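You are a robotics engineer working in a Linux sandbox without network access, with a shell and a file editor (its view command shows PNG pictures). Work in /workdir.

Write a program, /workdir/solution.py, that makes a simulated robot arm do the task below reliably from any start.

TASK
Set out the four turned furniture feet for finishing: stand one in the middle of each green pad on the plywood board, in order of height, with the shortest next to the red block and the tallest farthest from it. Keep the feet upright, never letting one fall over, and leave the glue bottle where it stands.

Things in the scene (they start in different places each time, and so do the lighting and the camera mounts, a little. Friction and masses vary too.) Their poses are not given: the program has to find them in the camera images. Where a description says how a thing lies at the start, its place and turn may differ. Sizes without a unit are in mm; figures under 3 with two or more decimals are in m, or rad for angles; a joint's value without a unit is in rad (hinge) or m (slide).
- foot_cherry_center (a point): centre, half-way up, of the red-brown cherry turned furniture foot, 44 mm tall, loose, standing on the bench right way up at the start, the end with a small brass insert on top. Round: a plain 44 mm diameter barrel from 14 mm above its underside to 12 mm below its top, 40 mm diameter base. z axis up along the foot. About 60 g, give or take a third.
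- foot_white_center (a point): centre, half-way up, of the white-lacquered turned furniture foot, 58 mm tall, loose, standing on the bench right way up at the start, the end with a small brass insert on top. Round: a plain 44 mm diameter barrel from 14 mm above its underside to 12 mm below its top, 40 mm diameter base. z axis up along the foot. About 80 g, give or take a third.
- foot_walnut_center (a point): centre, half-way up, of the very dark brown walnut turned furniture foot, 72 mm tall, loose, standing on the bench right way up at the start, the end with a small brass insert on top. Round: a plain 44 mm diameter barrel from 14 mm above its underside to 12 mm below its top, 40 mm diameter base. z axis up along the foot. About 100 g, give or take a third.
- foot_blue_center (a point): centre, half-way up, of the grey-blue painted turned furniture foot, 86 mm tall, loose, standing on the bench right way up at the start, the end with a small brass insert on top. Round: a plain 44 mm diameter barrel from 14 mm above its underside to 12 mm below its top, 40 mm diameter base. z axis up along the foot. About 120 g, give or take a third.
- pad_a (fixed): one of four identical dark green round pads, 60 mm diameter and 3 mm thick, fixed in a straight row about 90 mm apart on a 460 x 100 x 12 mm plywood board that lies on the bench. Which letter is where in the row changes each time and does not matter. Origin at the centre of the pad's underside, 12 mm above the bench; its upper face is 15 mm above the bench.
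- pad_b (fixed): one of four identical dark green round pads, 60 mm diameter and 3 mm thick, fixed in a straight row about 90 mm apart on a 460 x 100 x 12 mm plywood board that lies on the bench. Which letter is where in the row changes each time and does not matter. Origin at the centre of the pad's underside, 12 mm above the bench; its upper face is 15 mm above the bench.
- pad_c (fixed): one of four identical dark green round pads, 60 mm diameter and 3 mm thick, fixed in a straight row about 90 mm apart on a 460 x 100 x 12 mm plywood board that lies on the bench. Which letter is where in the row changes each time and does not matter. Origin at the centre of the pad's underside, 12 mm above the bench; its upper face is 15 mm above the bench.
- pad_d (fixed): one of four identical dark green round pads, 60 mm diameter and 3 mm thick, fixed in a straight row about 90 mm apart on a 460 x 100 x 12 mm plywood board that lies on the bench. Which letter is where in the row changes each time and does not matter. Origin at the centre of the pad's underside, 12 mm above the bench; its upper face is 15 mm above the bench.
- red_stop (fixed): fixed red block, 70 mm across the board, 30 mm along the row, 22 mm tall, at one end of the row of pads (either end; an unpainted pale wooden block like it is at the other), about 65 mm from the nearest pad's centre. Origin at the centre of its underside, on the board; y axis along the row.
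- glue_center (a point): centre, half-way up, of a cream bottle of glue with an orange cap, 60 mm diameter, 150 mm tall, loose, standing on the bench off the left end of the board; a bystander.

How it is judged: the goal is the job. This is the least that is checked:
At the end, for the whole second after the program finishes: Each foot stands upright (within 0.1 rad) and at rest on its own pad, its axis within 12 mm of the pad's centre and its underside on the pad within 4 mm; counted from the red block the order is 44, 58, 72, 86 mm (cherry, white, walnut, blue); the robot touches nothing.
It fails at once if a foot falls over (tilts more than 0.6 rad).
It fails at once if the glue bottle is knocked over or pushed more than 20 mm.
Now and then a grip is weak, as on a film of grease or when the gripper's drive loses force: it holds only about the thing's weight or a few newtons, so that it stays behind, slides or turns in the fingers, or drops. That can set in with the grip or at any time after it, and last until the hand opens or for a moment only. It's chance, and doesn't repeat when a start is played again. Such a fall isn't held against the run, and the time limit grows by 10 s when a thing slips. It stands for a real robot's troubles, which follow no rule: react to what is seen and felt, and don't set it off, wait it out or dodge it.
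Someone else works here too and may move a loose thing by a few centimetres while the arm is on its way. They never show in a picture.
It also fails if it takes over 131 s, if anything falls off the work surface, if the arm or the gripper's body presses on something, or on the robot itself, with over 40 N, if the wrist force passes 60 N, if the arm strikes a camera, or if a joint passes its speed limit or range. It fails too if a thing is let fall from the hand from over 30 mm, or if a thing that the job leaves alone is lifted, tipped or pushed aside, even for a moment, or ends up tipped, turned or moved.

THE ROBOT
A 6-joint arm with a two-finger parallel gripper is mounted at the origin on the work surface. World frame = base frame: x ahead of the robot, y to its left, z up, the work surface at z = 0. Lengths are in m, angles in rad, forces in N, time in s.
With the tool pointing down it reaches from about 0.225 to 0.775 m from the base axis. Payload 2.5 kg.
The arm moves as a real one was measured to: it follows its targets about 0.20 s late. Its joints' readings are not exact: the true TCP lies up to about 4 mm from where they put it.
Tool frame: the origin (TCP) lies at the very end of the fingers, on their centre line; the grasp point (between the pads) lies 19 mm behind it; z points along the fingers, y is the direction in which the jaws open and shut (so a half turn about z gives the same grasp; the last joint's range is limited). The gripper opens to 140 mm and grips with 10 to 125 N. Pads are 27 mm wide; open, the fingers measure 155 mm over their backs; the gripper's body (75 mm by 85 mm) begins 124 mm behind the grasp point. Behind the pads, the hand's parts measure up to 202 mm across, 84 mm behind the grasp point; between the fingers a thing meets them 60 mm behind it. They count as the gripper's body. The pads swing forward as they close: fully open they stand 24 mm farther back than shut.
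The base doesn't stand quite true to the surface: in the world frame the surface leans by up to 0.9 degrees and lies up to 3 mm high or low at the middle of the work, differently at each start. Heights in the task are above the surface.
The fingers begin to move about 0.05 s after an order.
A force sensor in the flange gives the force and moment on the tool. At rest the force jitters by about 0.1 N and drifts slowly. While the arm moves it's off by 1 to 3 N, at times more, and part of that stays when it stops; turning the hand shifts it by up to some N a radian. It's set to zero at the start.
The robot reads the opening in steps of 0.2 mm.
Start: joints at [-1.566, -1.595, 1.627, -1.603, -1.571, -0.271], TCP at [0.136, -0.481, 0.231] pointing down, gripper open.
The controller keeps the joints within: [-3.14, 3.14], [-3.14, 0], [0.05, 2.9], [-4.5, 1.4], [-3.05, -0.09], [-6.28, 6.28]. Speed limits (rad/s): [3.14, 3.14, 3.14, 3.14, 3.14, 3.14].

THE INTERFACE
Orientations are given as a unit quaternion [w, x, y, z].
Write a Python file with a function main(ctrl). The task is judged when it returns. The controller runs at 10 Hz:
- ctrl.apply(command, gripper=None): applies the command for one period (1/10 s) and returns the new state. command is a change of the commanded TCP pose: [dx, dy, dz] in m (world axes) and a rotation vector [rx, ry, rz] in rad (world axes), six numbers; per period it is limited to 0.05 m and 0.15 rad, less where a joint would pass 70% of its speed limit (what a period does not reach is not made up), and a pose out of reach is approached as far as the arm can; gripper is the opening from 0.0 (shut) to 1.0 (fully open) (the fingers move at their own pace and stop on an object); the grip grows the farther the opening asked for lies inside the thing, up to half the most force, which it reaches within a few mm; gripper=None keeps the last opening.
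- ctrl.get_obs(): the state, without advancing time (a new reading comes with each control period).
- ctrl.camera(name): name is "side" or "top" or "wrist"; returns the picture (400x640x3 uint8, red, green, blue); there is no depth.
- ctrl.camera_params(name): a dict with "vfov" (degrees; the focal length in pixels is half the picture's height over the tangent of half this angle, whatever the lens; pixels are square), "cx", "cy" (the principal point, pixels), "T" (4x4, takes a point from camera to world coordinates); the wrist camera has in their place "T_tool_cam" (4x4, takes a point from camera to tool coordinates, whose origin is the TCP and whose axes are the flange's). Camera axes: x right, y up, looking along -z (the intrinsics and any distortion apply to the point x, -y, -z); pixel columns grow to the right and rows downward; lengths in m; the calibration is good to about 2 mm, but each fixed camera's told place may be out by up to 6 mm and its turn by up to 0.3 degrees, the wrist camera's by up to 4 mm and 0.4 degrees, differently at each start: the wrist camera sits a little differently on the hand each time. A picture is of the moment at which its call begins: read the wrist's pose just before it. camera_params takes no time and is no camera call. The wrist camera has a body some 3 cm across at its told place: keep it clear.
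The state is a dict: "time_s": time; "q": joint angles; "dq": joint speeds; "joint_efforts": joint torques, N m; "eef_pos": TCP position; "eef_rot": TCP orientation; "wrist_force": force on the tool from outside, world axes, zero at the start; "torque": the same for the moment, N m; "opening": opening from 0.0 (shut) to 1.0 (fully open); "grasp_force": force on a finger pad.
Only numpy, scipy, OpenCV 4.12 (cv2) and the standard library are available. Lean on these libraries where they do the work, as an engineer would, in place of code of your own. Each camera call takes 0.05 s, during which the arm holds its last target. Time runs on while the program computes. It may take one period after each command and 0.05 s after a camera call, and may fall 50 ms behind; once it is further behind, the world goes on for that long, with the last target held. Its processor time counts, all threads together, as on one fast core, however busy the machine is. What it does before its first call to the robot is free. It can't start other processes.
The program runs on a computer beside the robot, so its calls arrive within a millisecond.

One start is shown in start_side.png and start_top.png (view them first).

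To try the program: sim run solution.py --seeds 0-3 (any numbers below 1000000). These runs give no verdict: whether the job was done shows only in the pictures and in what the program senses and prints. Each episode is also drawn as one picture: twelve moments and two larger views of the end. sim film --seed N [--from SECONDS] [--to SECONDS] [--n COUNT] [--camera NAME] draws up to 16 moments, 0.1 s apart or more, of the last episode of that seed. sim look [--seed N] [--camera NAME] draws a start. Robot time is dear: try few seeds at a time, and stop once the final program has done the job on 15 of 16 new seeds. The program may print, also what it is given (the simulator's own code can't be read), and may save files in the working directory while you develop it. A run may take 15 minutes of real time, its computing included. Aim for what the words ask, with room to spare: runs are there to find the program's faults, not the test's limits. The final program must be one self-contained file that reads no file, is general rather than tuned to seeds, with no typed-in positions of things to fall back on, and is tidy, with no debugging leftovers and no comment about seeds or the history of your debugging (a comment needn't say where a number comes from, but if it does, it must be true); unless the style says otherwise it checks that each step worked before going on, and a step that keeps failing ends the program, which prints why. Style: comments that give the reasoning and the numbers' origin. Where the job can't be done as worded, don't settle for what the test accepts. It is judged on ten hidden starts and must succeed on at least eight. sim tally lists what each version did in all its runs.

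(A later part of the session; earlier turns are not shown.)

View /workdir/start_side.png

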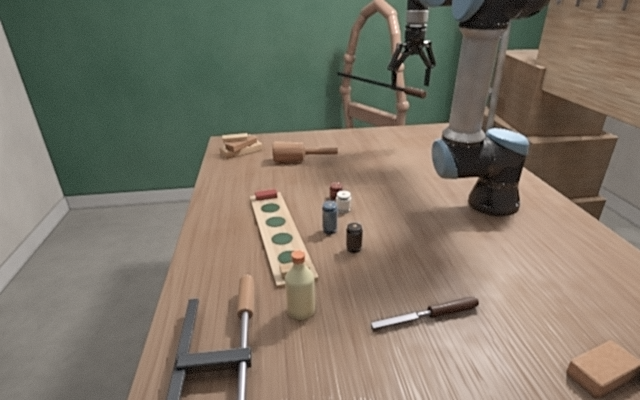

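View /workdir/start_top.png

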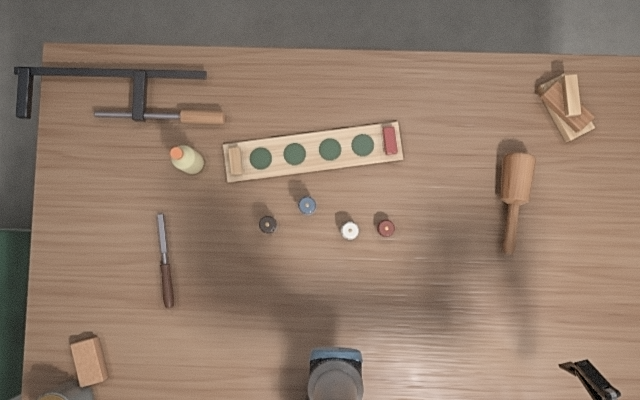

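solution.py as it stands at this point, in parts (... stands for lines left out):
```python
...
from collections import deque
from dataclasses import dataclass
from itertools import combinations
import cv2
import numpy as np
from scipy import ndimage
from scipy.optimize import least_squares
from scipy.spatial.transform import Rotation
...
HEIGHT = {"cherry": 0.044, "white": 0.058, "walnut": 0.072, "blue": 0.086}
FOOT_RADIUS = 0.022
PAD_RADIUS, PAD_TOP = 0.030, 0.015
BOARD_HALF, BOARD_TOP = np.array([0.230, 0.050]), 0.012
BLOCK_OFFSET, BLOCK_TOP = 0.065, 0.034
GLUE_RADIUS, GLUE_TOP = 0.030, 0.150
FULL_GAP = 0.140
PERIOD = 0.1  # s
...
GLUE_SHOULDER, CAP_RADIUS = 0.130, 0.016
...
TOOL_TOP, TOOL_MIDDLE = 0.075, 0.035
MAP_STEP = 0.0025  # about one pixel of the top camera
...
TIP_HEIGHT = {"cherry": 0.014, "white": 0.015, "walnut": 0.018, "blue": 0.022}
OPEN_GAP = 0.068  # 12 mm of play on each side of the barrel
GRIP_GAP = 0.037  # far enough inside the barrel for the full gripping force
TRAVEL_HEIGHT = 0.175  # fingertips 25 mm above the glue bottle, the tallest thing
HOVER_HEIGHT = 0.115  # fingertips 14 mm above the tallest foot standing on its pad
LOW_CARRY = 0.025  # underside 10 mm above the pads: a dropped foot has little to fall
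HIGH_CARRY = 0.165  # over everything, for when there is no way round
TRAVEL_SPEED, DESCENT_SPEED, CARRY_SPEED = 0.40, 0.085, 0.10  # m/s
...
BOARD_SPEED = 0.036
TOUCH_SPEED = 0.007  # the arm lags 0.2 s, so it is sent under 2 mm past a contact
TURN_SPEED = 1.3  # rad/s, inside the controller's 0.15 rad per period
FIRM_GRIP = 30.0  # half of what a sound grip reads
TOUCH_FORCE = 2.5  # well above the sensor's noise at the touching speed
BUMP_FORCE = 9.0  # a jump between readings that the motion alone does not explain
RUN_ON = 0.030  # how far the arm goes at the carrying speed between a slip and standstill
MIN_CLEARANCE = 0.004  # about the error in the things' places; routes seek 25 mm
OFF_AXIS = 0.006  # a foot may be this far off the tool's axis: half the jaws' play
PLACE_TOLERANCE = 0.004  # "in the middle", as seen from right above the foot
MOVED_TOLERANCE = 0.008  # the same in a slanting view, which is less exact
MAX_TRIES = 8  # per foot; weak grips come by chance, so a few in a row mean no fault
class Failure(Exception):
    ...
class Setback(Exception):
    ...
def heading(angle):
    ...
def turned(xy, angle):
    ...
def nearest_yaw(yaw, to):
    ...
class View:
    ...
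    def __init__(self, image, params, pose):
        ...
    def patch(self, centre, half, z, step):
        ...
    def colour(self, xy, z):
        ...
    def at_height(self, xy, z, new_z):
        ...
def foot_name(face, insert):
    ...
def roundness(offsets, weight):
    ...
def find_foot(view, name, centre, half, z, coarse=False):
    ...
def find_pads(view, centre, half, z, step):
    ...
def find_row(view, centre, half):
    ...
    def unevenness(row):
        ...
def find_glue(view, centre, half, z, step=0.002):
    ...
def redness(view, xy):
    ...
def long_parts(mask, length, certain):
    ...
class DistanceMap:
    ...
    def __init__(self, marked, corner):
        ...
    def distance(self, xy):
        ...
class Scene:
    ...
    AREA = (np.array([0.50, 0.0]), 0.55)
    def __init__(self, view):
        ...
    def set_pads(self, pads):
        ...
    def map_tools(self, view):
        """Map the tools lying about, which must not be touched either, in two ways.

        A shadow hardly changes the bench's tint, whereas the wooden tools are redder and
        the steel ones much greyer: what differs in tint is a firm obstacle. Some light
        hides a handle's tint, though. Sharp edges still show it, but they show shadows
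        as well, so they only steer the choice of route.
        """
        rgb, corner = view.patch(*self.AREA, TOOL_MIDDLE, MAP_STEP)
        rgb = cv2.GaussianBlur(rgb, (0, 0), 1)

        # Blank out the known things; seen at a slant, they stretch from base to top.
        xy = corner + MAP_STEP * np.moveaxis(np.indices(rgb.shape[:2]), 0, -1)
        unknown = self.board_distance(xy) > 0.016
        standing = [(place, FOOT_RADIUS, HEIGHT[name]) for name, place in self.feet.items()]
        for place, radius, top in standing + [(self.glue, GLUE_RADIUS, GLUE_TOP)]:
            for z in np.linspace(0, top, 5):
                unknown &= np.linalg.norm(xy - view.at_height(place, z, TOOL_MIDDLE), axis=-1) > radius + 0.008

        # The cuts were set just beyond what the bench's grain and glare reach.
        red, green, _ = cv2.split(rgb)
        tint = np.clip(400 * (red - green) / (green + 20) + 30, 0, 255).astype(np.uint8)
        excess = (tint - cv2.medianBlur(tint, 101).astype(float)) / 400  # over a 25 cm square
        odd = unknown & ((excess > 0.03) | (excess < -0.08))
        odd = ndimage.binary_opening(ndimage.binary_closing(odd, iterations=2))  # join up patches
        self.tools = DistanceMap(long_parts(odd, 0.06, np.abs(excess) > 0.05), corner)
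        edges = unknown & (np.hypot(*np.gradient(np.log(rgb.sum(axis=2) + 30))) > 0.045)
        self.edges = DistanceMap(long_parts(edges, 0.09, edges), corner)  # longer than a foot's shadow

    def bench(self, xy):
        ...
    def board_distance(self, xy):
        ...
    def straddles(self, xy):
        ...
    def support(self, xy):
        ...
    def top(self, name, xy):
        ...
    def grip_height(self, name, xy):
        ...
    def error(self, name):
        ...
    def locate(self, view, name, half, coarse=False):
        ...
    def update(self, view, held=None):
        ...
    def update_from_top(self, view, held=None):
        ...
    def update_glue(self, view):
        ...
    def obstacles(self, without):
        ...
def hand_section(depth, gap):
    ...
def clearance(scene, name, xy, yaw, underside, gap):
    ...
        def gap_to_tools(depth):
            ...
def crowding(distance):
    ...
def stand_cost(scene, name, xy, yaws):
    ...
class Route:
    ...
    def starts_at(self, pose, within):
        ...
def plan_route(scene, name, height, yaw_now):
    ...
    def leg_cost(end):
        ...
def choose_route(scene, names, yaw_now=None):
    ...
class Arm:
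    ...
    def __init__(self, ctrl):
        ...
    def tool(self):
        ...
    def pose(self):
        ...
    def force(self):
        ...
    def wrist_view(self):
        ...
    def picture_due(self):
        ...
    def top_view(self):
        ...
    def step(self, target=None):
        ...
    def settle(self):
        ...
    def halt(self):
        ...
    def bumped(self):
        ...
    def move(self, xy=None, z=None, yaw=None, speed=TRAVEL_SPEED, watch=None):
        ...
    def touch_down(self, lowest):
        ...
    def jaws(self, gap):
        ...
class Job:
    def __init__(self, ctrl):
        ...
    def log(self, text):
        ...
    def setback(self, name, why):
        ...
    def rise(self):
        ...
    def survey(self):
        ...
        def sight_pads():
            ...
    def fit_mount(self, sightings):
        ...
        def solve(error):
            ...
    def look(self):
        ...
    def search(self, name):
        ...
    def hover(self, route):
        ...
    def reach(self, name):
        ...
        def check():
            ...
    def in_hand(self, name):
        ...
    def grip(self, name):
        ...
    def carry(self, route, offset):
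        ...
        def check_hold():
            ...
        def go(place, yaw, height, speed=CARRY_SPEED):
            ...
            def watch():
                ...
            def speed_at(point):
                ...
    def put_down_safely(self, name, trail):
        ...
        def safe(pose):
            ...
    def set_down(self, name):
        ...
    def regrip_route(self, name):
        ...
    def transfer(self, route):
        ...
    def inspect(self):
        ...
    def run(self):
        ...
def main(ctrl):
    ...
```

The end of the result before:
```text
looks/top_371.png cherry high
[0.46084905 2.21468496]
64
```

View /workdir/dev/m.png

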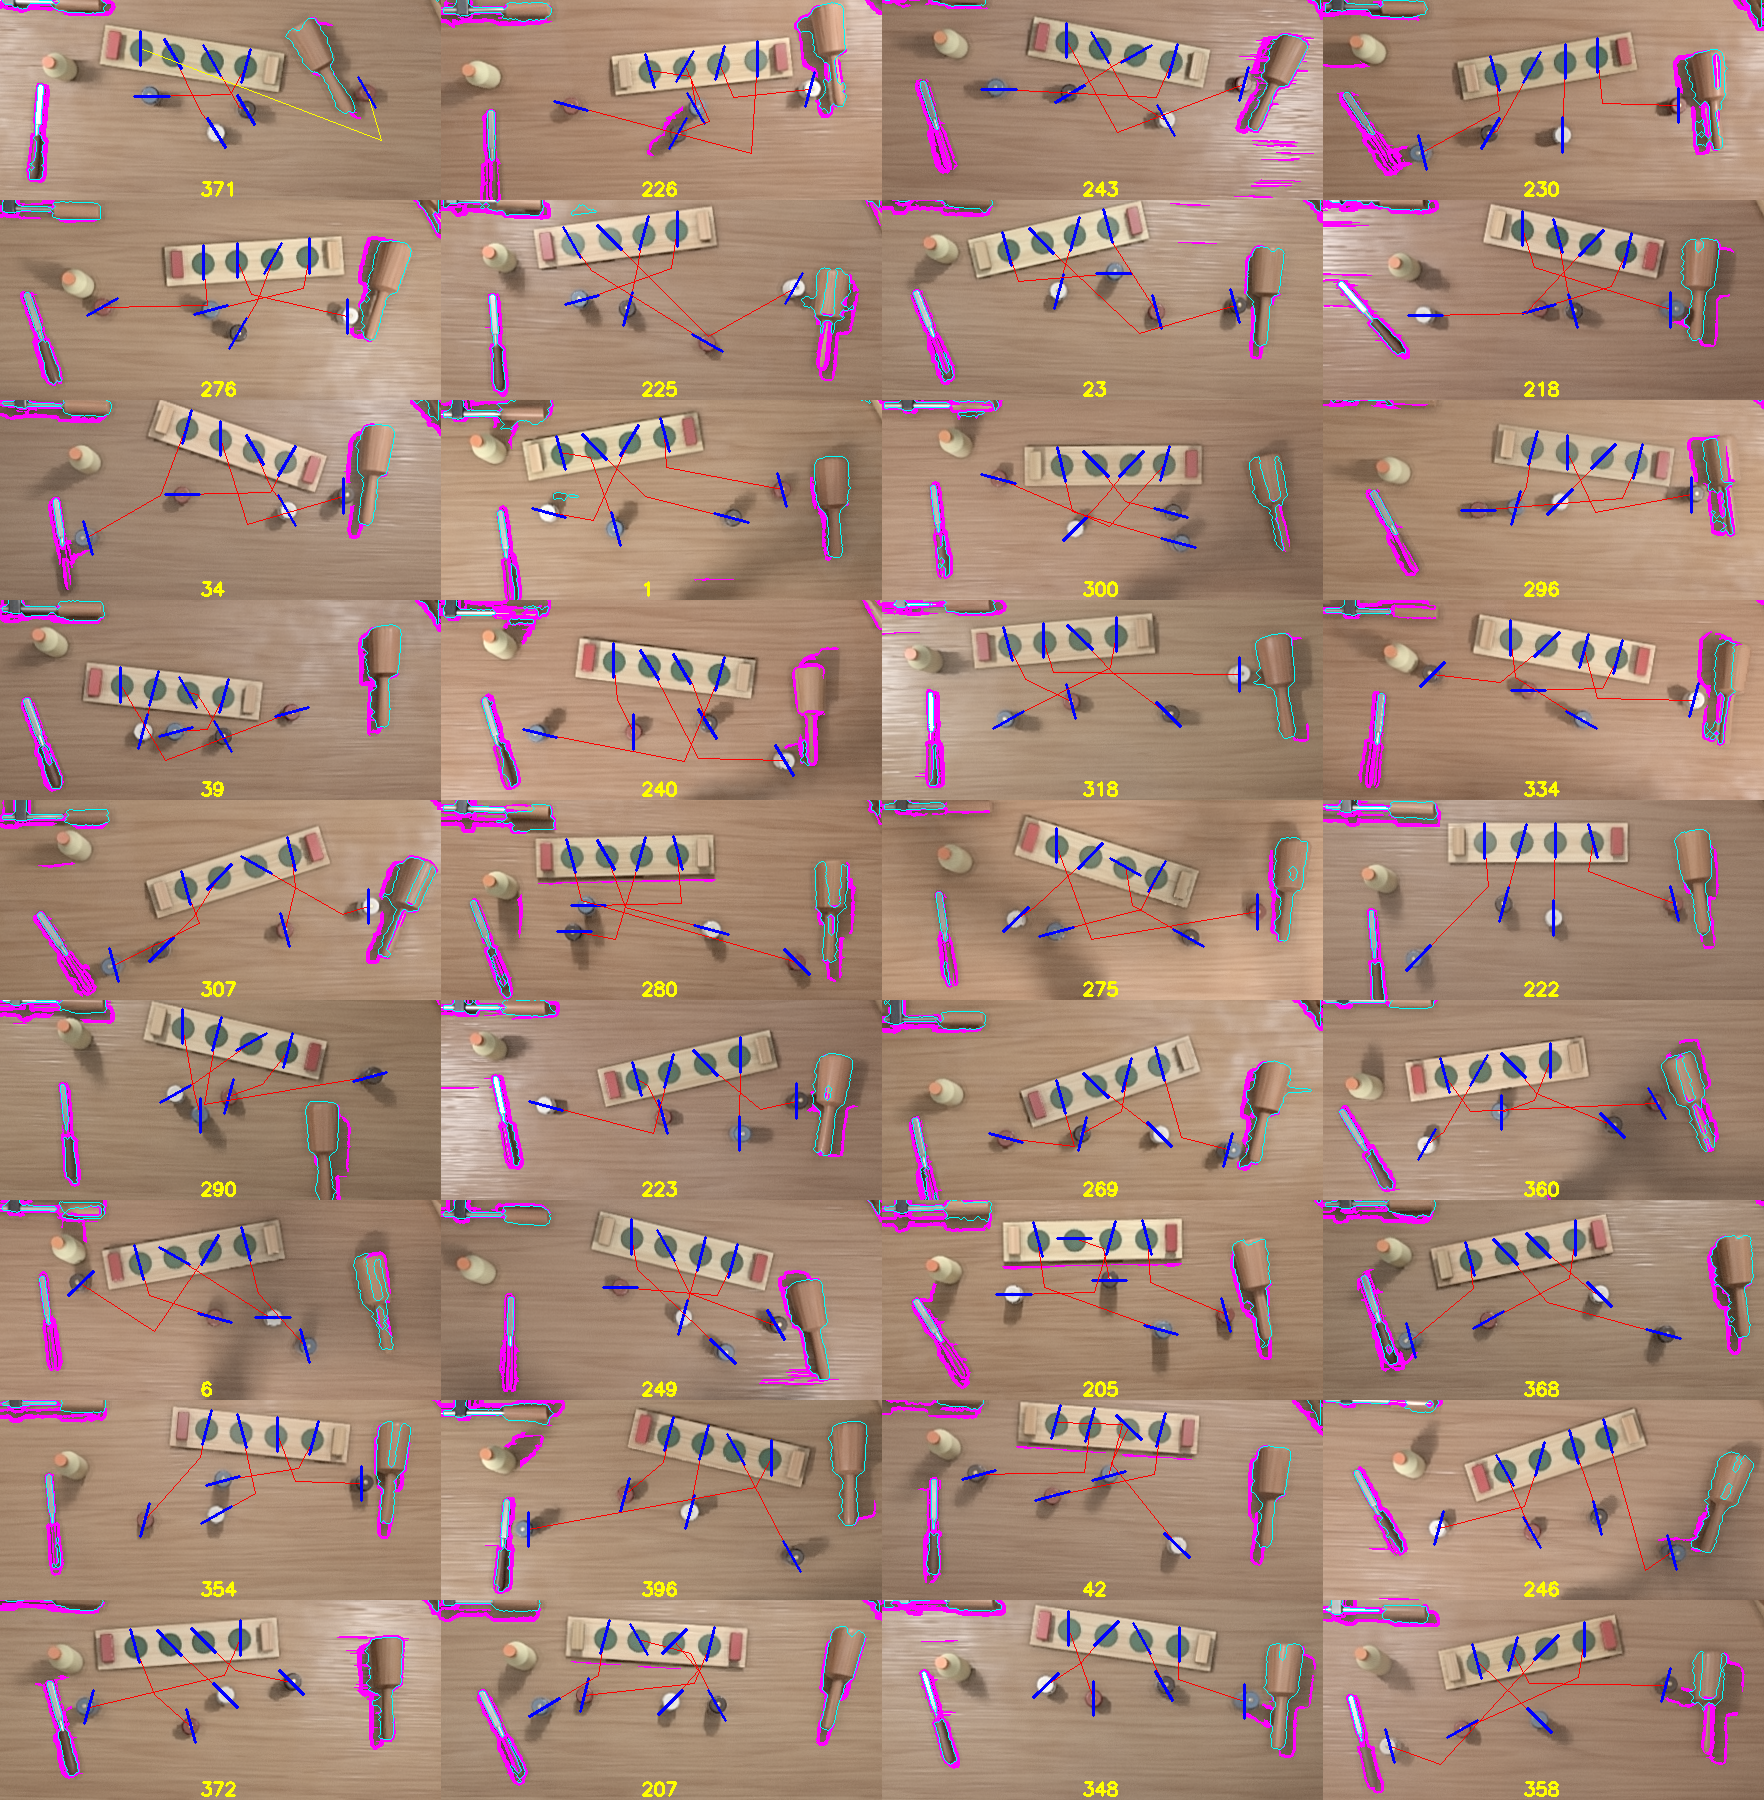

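```bash
cd /workdir; sed -i 's/unknown = self.board_distance(xy) > 0.016/unknown = self.board_distance(xy) > 0.024  # the board with its shadow/' solution.py; (cd dev; python3 u2.py); sim run solution.py --seeds 371,226,290,230; sim tally | tail -1
```

```text
looks/top_371.png cherry high
[0.56174445 2.09833646]
seed 371: ran (104.34 s, 0.39 s of it while the program computed)
  peaks (forces smoothed over 0.04 s; joint_speed as a share of its limit): {'wrist_N': 11.85, 'joint_speed': 0.49}
  printed:
      18.7 s  surveyed: 14 sightings agree to 0.2 mm, bench at +3.8 mm
      33.9 s  walnut: placed
      48.8 s  white: placed
      66.0 s  blue: placed
     100.7 s  cherry: placed
     103.0 s  done; distances from the pads' middles: cherry 2.0 mm, white 0.9 mm, walnut 1.1 mm, blue 1.4 mm
seed 226: ran (94.87 s, 0.37 s of it while the program computed)
  peaks (forces smoothed over 0.04 s; joint_speed as a share of its limit): {'wrist_N': 19.14, 'joint_speed': 0.4}; upsets: ['foot_cherry was moved 32 mm at 13.9 s']
  printed:
      18.6 s  surveyed: 14 sightings agree to 0.2 mm, bench at +3.2 mm
      36.0 s  blue: placed
      54.0 s  walnut: placed
      74.1 s  cherry: placed
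      91.0 s  white: placed
      93.5 s  done; distances from the pads' middles: cherry 1.4 mm, white 0.9 mm, walnut 2.3 mm, blue 0.9 mm
seed 290: ran (93.44 s, 0.29 s of it while the program computed)
  peaks (forces smoothed over 0.04 s; joint_speed as a share of its limit): {'wrist_N': 18.97, 'joint_speed': 0.53}
  printed:
      19.5 s  surveyed: 13 sightings agree to 0.2 mm, bench at +1.2 mm
      37.2 s  cherry: placed
      52.7 s  white: placed
      68.2 s  blue: placed
      89.7 s  walnut: placed
      92.1 s  done; distances from the pads' middles: cherry 0.8 mm, white 1.3 mm, walnut 1.2 mm, blue 2.1 mm
seed 230: ran (87.2 s, 0.3 s of it while the program computed)
  peaks (forces smoothed over 0.04 s; joint_speed as a share of its limit): {'wrist_N': 15.84, 'joint_speed': 0.53}
  printed:
      19.4 s  surveyed: 15 sightings agree to 0.2 mm, bench at +0.8 mm
      34.5 s  white: placed
      49.3 s  walnut: placed
      66.5 s  blue: placed
      83.8 s  cherry: placed
      85.8 s  done; distances from the pads' middles: cherry 1.7 mm, white 1.3 mm, walnut 0.6 mm, blue 1.2 mm
seed 226 drawn, picture: /workdir/pics/film_52_226.png
seed 230 drawn, picture: /workdir/pics/film_52_230.png
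seed 290 drawn, picture: /workdir/pics/film_52_290.png
seed 371 drawn, picture: /workdir/pics/film_52_371.png
4 run
version 12, solution.py as it stands: 4 runs, on seeds 226,230,290,371; peak wrist force 19 N, highest fall 0 mm, largest shift of a thing to be left alone 0 mm
```

```bash
cd /workdir; md5sum solution.py; for r in 2000-2003 2004-2007 2008-2011 2012-2015; do sim run solution.py --seeds $r | grep -vE "placed$|surveyed|printed|drawn"; done; sim tally | tail -1; python3 - <<'E'
import cv2,glob,numpy as np
fs=[glob.glob(f'pics/film_*_{s}.png')[0] for s in range(2000,2016)]+[f'pics/film_52_{s}.png' for s in (226,230,290,371)]
ims=[cv2.imread(f) for f in fs]
t=[cv2.putText(cv2.resize(i[675:,:600],(480,360))[30:230].copy(),f.split('_')[-1][:-4],(5,190),0,.7,(0,255,255),2) for f,i in zip(fs,ims)]
u=[np.hstack([cv2.resize(i[:225,:300][50:,40:260],(240,200)),cv2.resize(i[450:675,900:][50:,40:260],(240,200))]) for i in ims]
c=[np.vstack(p) for p in zip(t,u)]
cv2.imwrite('dev/m.png',np.vstack([np.hstack(c[i:i+4]) for i in range(0,20,4)]))
E
```

View /workdir/dev/m.png

```text
25d6255a429789e546ebadc8e9329661  solution.py
seed 2000: ran (90.02 s, 0.32 s of it while the program computed)
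  peaks (forces smoothed over 0.04 s; joint_speed as a share of its limit): {'wrist_N': 16.52, 'joint_speed': 0.61}; upsets: ['foot_cherry was moved 18 mm at 13.4 s']
      39.0 s  cherry: no firm, centred grip (gap 43 mm, 18 N)
      88.7 s  done; distances from the pads' middles: cherry 2.2 mm, white 1.9 mm, walnut 1.9 mm, blue 1.6 mm
seed 2001: ran (87.15 s, 0.55 s of it while the program computed)
  peaks (forces smoothed over 0.04 s; joint_speed as a share of its limit): {'wrist_N': 14.49, 'joint_speed': 0.44}
      85.8 s  done; distances from the pads' middles: cherry 1.1 mm, white 1.3 mm, walnut 1.3 mm, blue 1.5 mm
seed 2002: ran (87.49 s, 0.39 s of it while the program computed)
  peaks (forces smoothed over 0.04 s; joint_speed as a share of its limit): {'wrist_N': 11.99, 'joint_speed': 0.53}
      86.1 s  done; distances from the pads' middles: cherry 0.7 mm, white 0.5 mm, walnut 1.0 mm, blue 2.4 mm
seed 2003: ran (94.61 s, 0.21 s of it while the program computed)
  peaks (forces smoothed over 0.04 s; joint_speed as a share of its limit): {'wrist_N': 14.66, 'joint_speed': 0.48}
      28.4 s  white: the grip weakened or it slipped
      36.5 s  white: the grip weakened or it slipped
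      93.3 s  done; distances from the pads' middles: cherry 0.7 mm, white 0.6 mm, walnut 1.2 mm, blue 1.5 mm
4 run
seed 2004: ran (85.71 s, 0.31 s of it while the program computed)
  peaks (forces smoothed over 0.04 s; joint_speed as a share of its limit): {'wrist_N': 16.52, 'joint_speed': 0.46}; upsets: ['foot_cherry was moved 35 mm at 1.2 s']
      84.4 s  done; distances from the pads' middles: cherry 0.7 mm, white 0.8 mm, walnut 0.4 mm, blue 1.3 mm
seed 2005: ran (104.33 s, 0.18 s of it while the program computed)
  peaks (forces smoothed over 0.04 s; joint_speed as a share of its limit): {'wrist_N': 13.84, 'joint_speed': 0.45}; upsets: ['foot_cherry was moved 27 mm at 21.9 s']
      70.8 s  cherry: no firm, centred grip (gap 44 mm, 6 N)
      82.5 s  cherry: the grip weakened or it slipped
     103.0 s  done; distances from the pads' middles: cherry 0.8 mm, white 1.9 mm, walnut 1.5 mm, blue 0.4 mm
seed 2006: ran (93.69 s, 0.39 s of it while the program computed)
  peaks (forces smoothed over 0.04 s; joint_speed as a share of its limit): {'wrist_N': 12.57, 'joint_speed': 0.47}; upsets: ['foot_cherry was moved 24 mm at 2.1 s']
      92.3 s  done; distances from the pads' middles: cherry 1.1 mm, white 1.1 mm, walnut 1.5 mm, blue 1.0 mm
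seed 2007: ran (91.28 s, 0.33 s of it while the program computed)
  peaks (forces smoothed over 0.04 s; joint_speed as a share of its limit): {'wrist_N': 16.96, 'joint_speed': 0.52}; upsets: ['foot_cherry was moved 34 mm at 14.1 s']
      25.8 s  blue: no firm, centred grip (gap 44 mm, 11 N)
      73.1 s  cherry: no firm, centred grip (gap 43 mm, 18 N)
      89.9 s  done; distances from the pads' middles: cherry 0.3 mm, white 0.9 mm, walnut 1.1 mm, blue 1.8 mm
4 run
seed 2008: ran (94.42 s, 0.57 s of it while the program computed)
  peaks (forces smoothed over 0.04 s; joint_speed as a share of its limit): {'wrist_N': 16.05, 'joint_speed': 0.4}
      93.1 s  done; distances from the pads' middles: cherry 0.7 mm, white 0.4 mm, walnut 1.6 mm, blue 0.6 mm
seed 2009: ran (91.07 s, 0.17 s of it while the program computed)
  peaks (forces smoothed over 0.04 s; joint_speed as a share of its limit): {'wrist_N': 18.49, 'joint_speed': 0.56}; upsets: ['foot_cherry was moved 31 mm at 1.3 s']
      89.7 s  done; distances from the pads' middles: cherry 1.0 mm, white 0.6 mm, walnut 0.4 mm, blue 1.6 mm
seed 2010: ran (96.32 s, 0.57 s of it while the program computed)
  peaks (forces smoothed over 0.04 s; joint_speed as a share of its limit): {'wrist_N': 18.38, 'joint_speed': 0.5}
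      95.0 s  done; distances from the pads' middles: cherry 0.9 mm, white 1.6 mm, walnut 1.1 mm, blue 1.1 mm
seed 2011: ran (88.28 s, 0.13 s of it while the program computed)
  peaks (forces smoothed over 0.04 s; joint_speed as a share of its limit): {'wrist_N': 17.17, 'joint_speed': 0.52}; upsets: ['foot_cherry was moved 30 mm at 9.4 s']
      86.9 s  done; distances from the pads' middles: cherry 0.7 mm, white 1.1 mm, walnut 0.4 mm, blue 2.2 mm
4 run
seed 2012: ran (89.49 s, 0.34 s of it while the program computed)
  peaks (forces smoothed over 0.04 s; joint_speed as a share of its limit): {'wrist_N': 18.14, 'joint_speed': 0.45}
      25.5 s  white: no firm, centred grip (gap 44 mm, 7 N)
      88.1 s  done; distances from the pads' middles: cherry 1.0 mm, white 0.4 mm, walnut 1.6 mm, blue 2.5 mm
seed 2013: ran (89.9 s, 0.35 s of it while the program computed)
  peaks (forces smoothed over 0.04 s; joint_speed as a share of its limit): {'wrist_N': 14.51, 'joint_speed': 0.55}; upsets: ['foot_cherry was moved 24 mm at 48.9 s']
      88.5 s  done; distances from the pads' middles: cherry 0.4 mm, white 0.4 mm, walnut 0.3 mm, blue 1.2 mm
seed 2014: ran (93.57 s, 0.28 s of it while the program computed)
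  peaks (forces smoothed over 0.04 s; joint_speed as a share of its limit): {'wrist_N': 14.72, 'joint_speed': 0.46}; upsets: ['foot_cherry was moved 28 mm at 1.8 s']
      42.9 s  white: no firm, centred grip (gap 44 mm, 3 N)
      92.2 s  done; distances from the pads' middles: cherry 0.8 mm, white 1.1 mm, walnut 1.3 mm, blue 1.7 mm
seed 2015: ran (106.84 s, 0.29 s of it while the program computed)
  peaks (forces smoothed over 0.04 s; joint_speed as a share of its limit): {'wrist_N': 11.07, 'joint_speed': 0.45}; upsets: ['foot_cherry was moved 31 mm at 51.0 s']
      85.0 s  cherry: the grip weakened or it slipped
      92.8 s  cherry: no firm, centred grip (gap 44 mm, 5 N)
     105.5 s  done; distances from the pads' middles: cherry 1.3 mm, white 0.7 mm, walnut 1.1 mm, blue 0.9 mm
4 run
version 12, solution.py as it stands: 20 runs, on seeds 226,230,290,371,2000-2015; peak wrist force 19 N, highest fall 0 mm, largest shift of a thing to be left alone 0 mm
```

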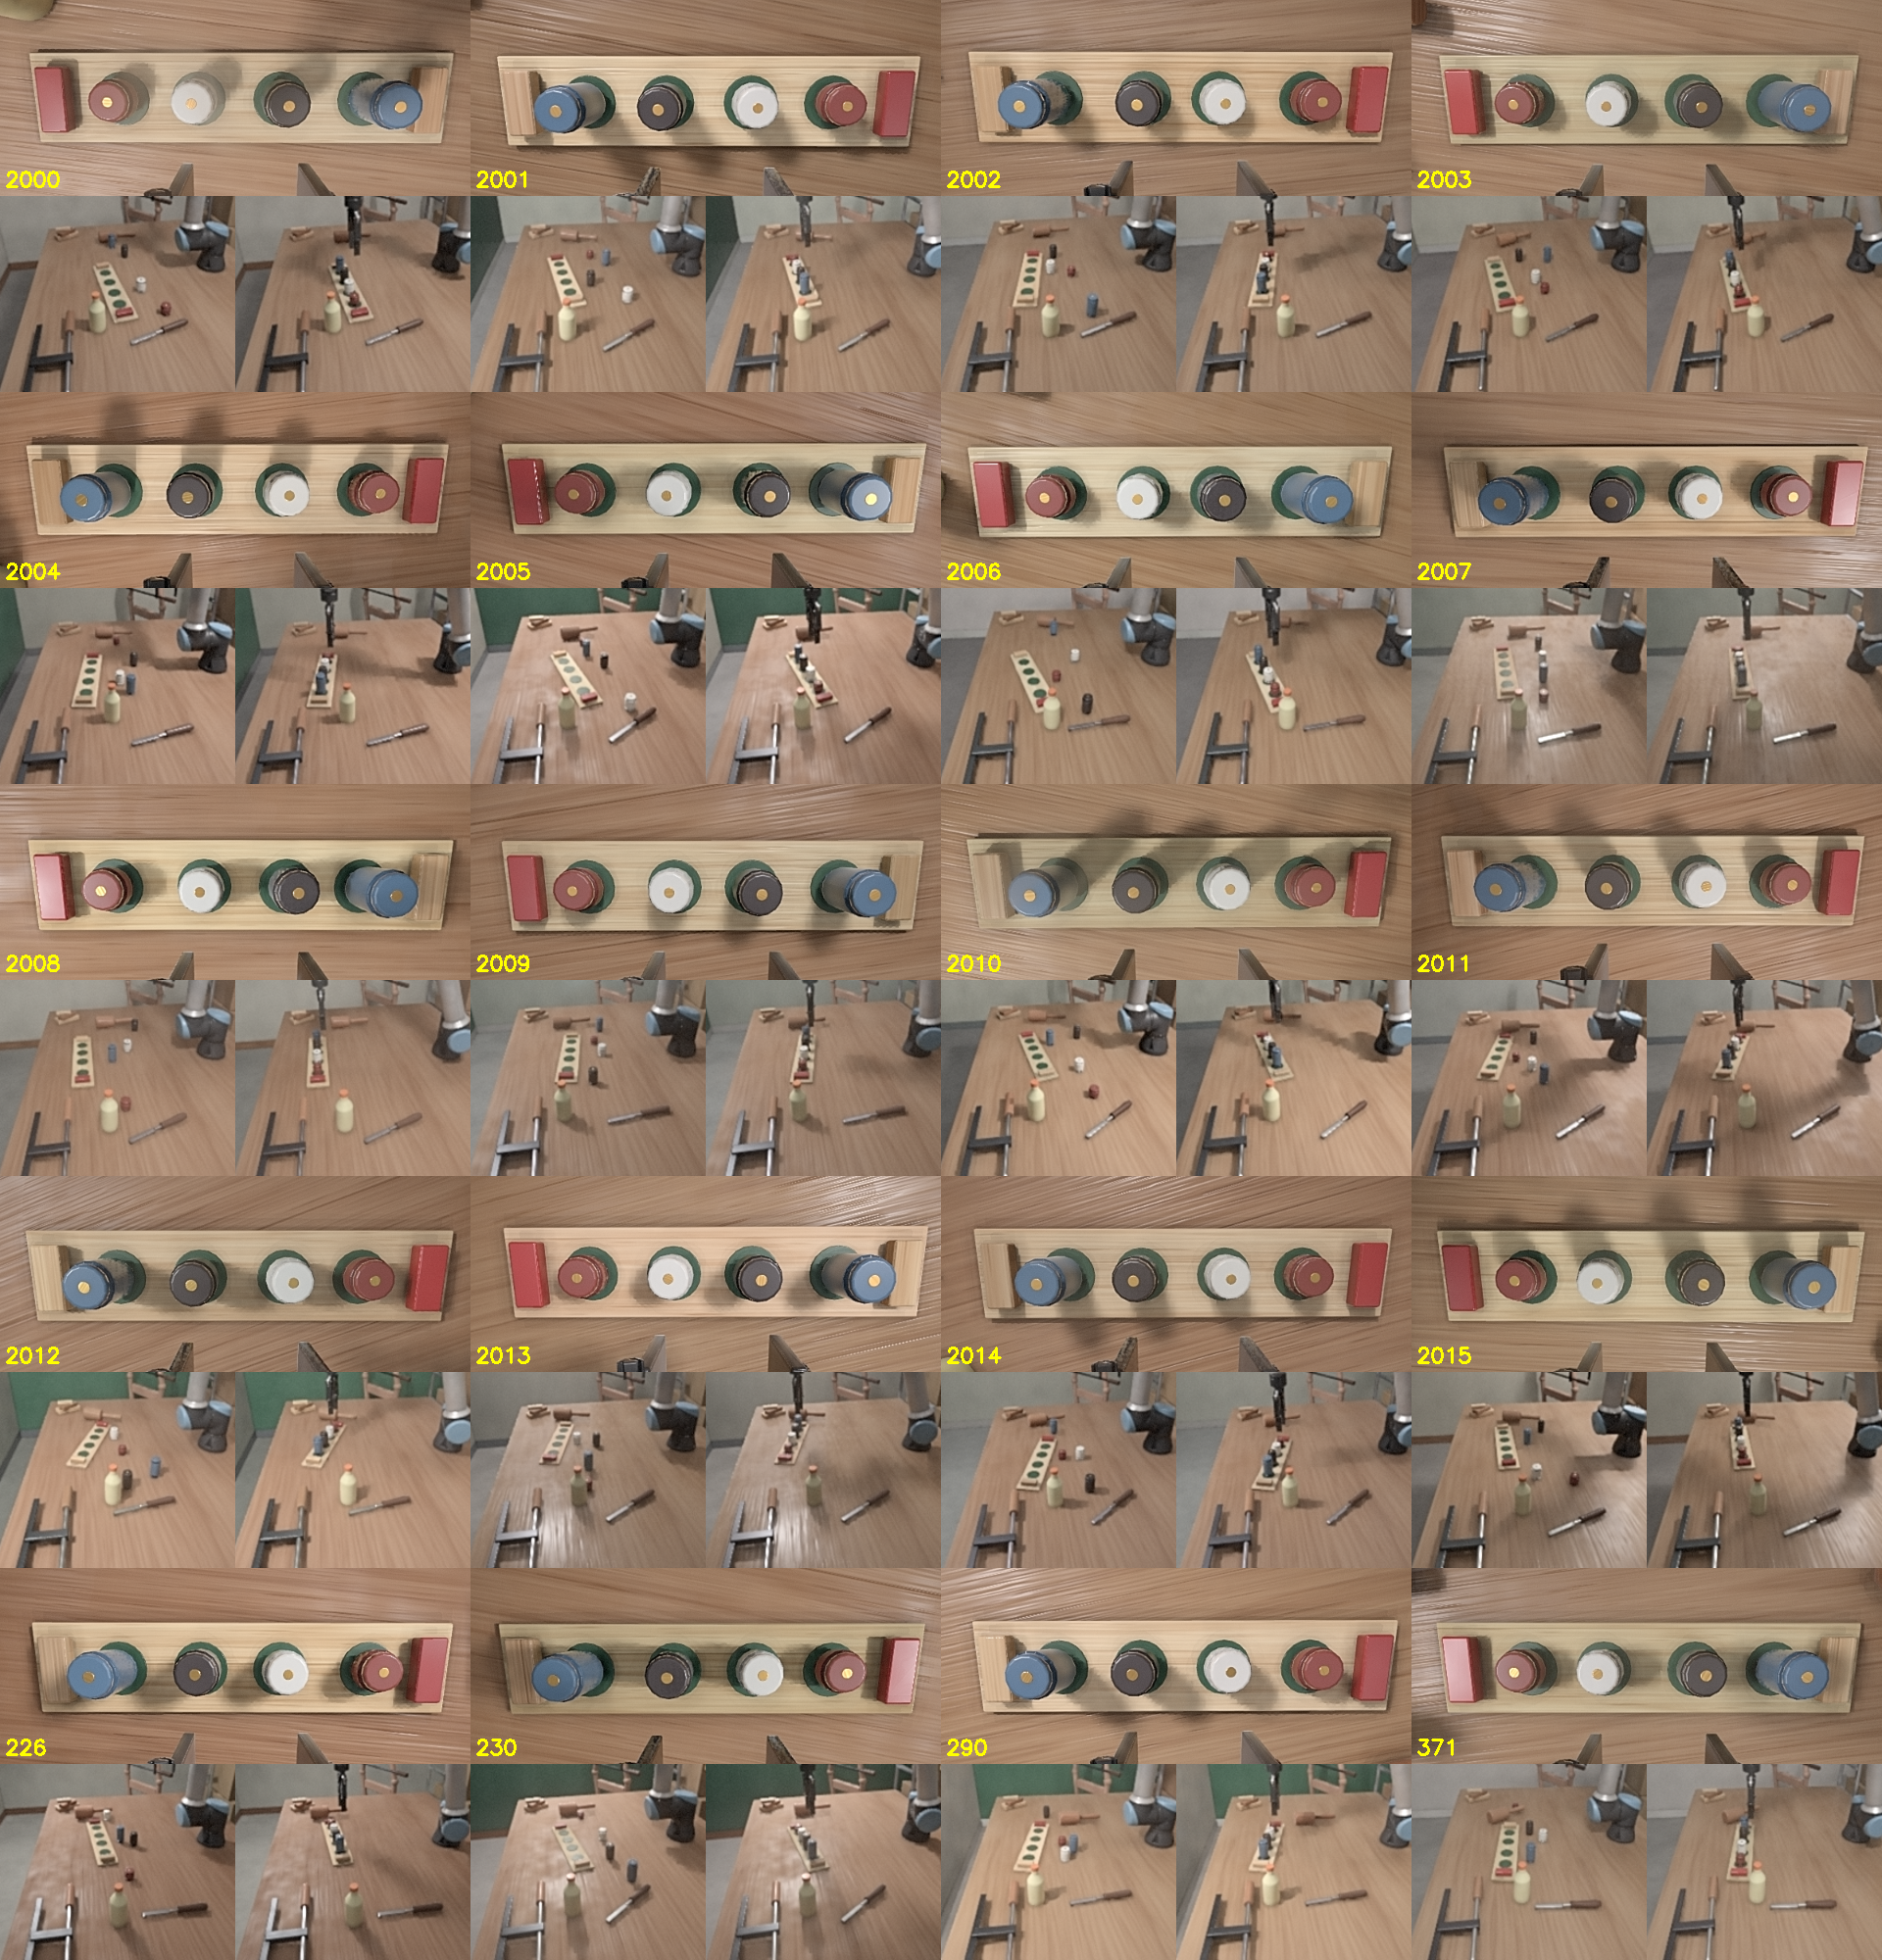

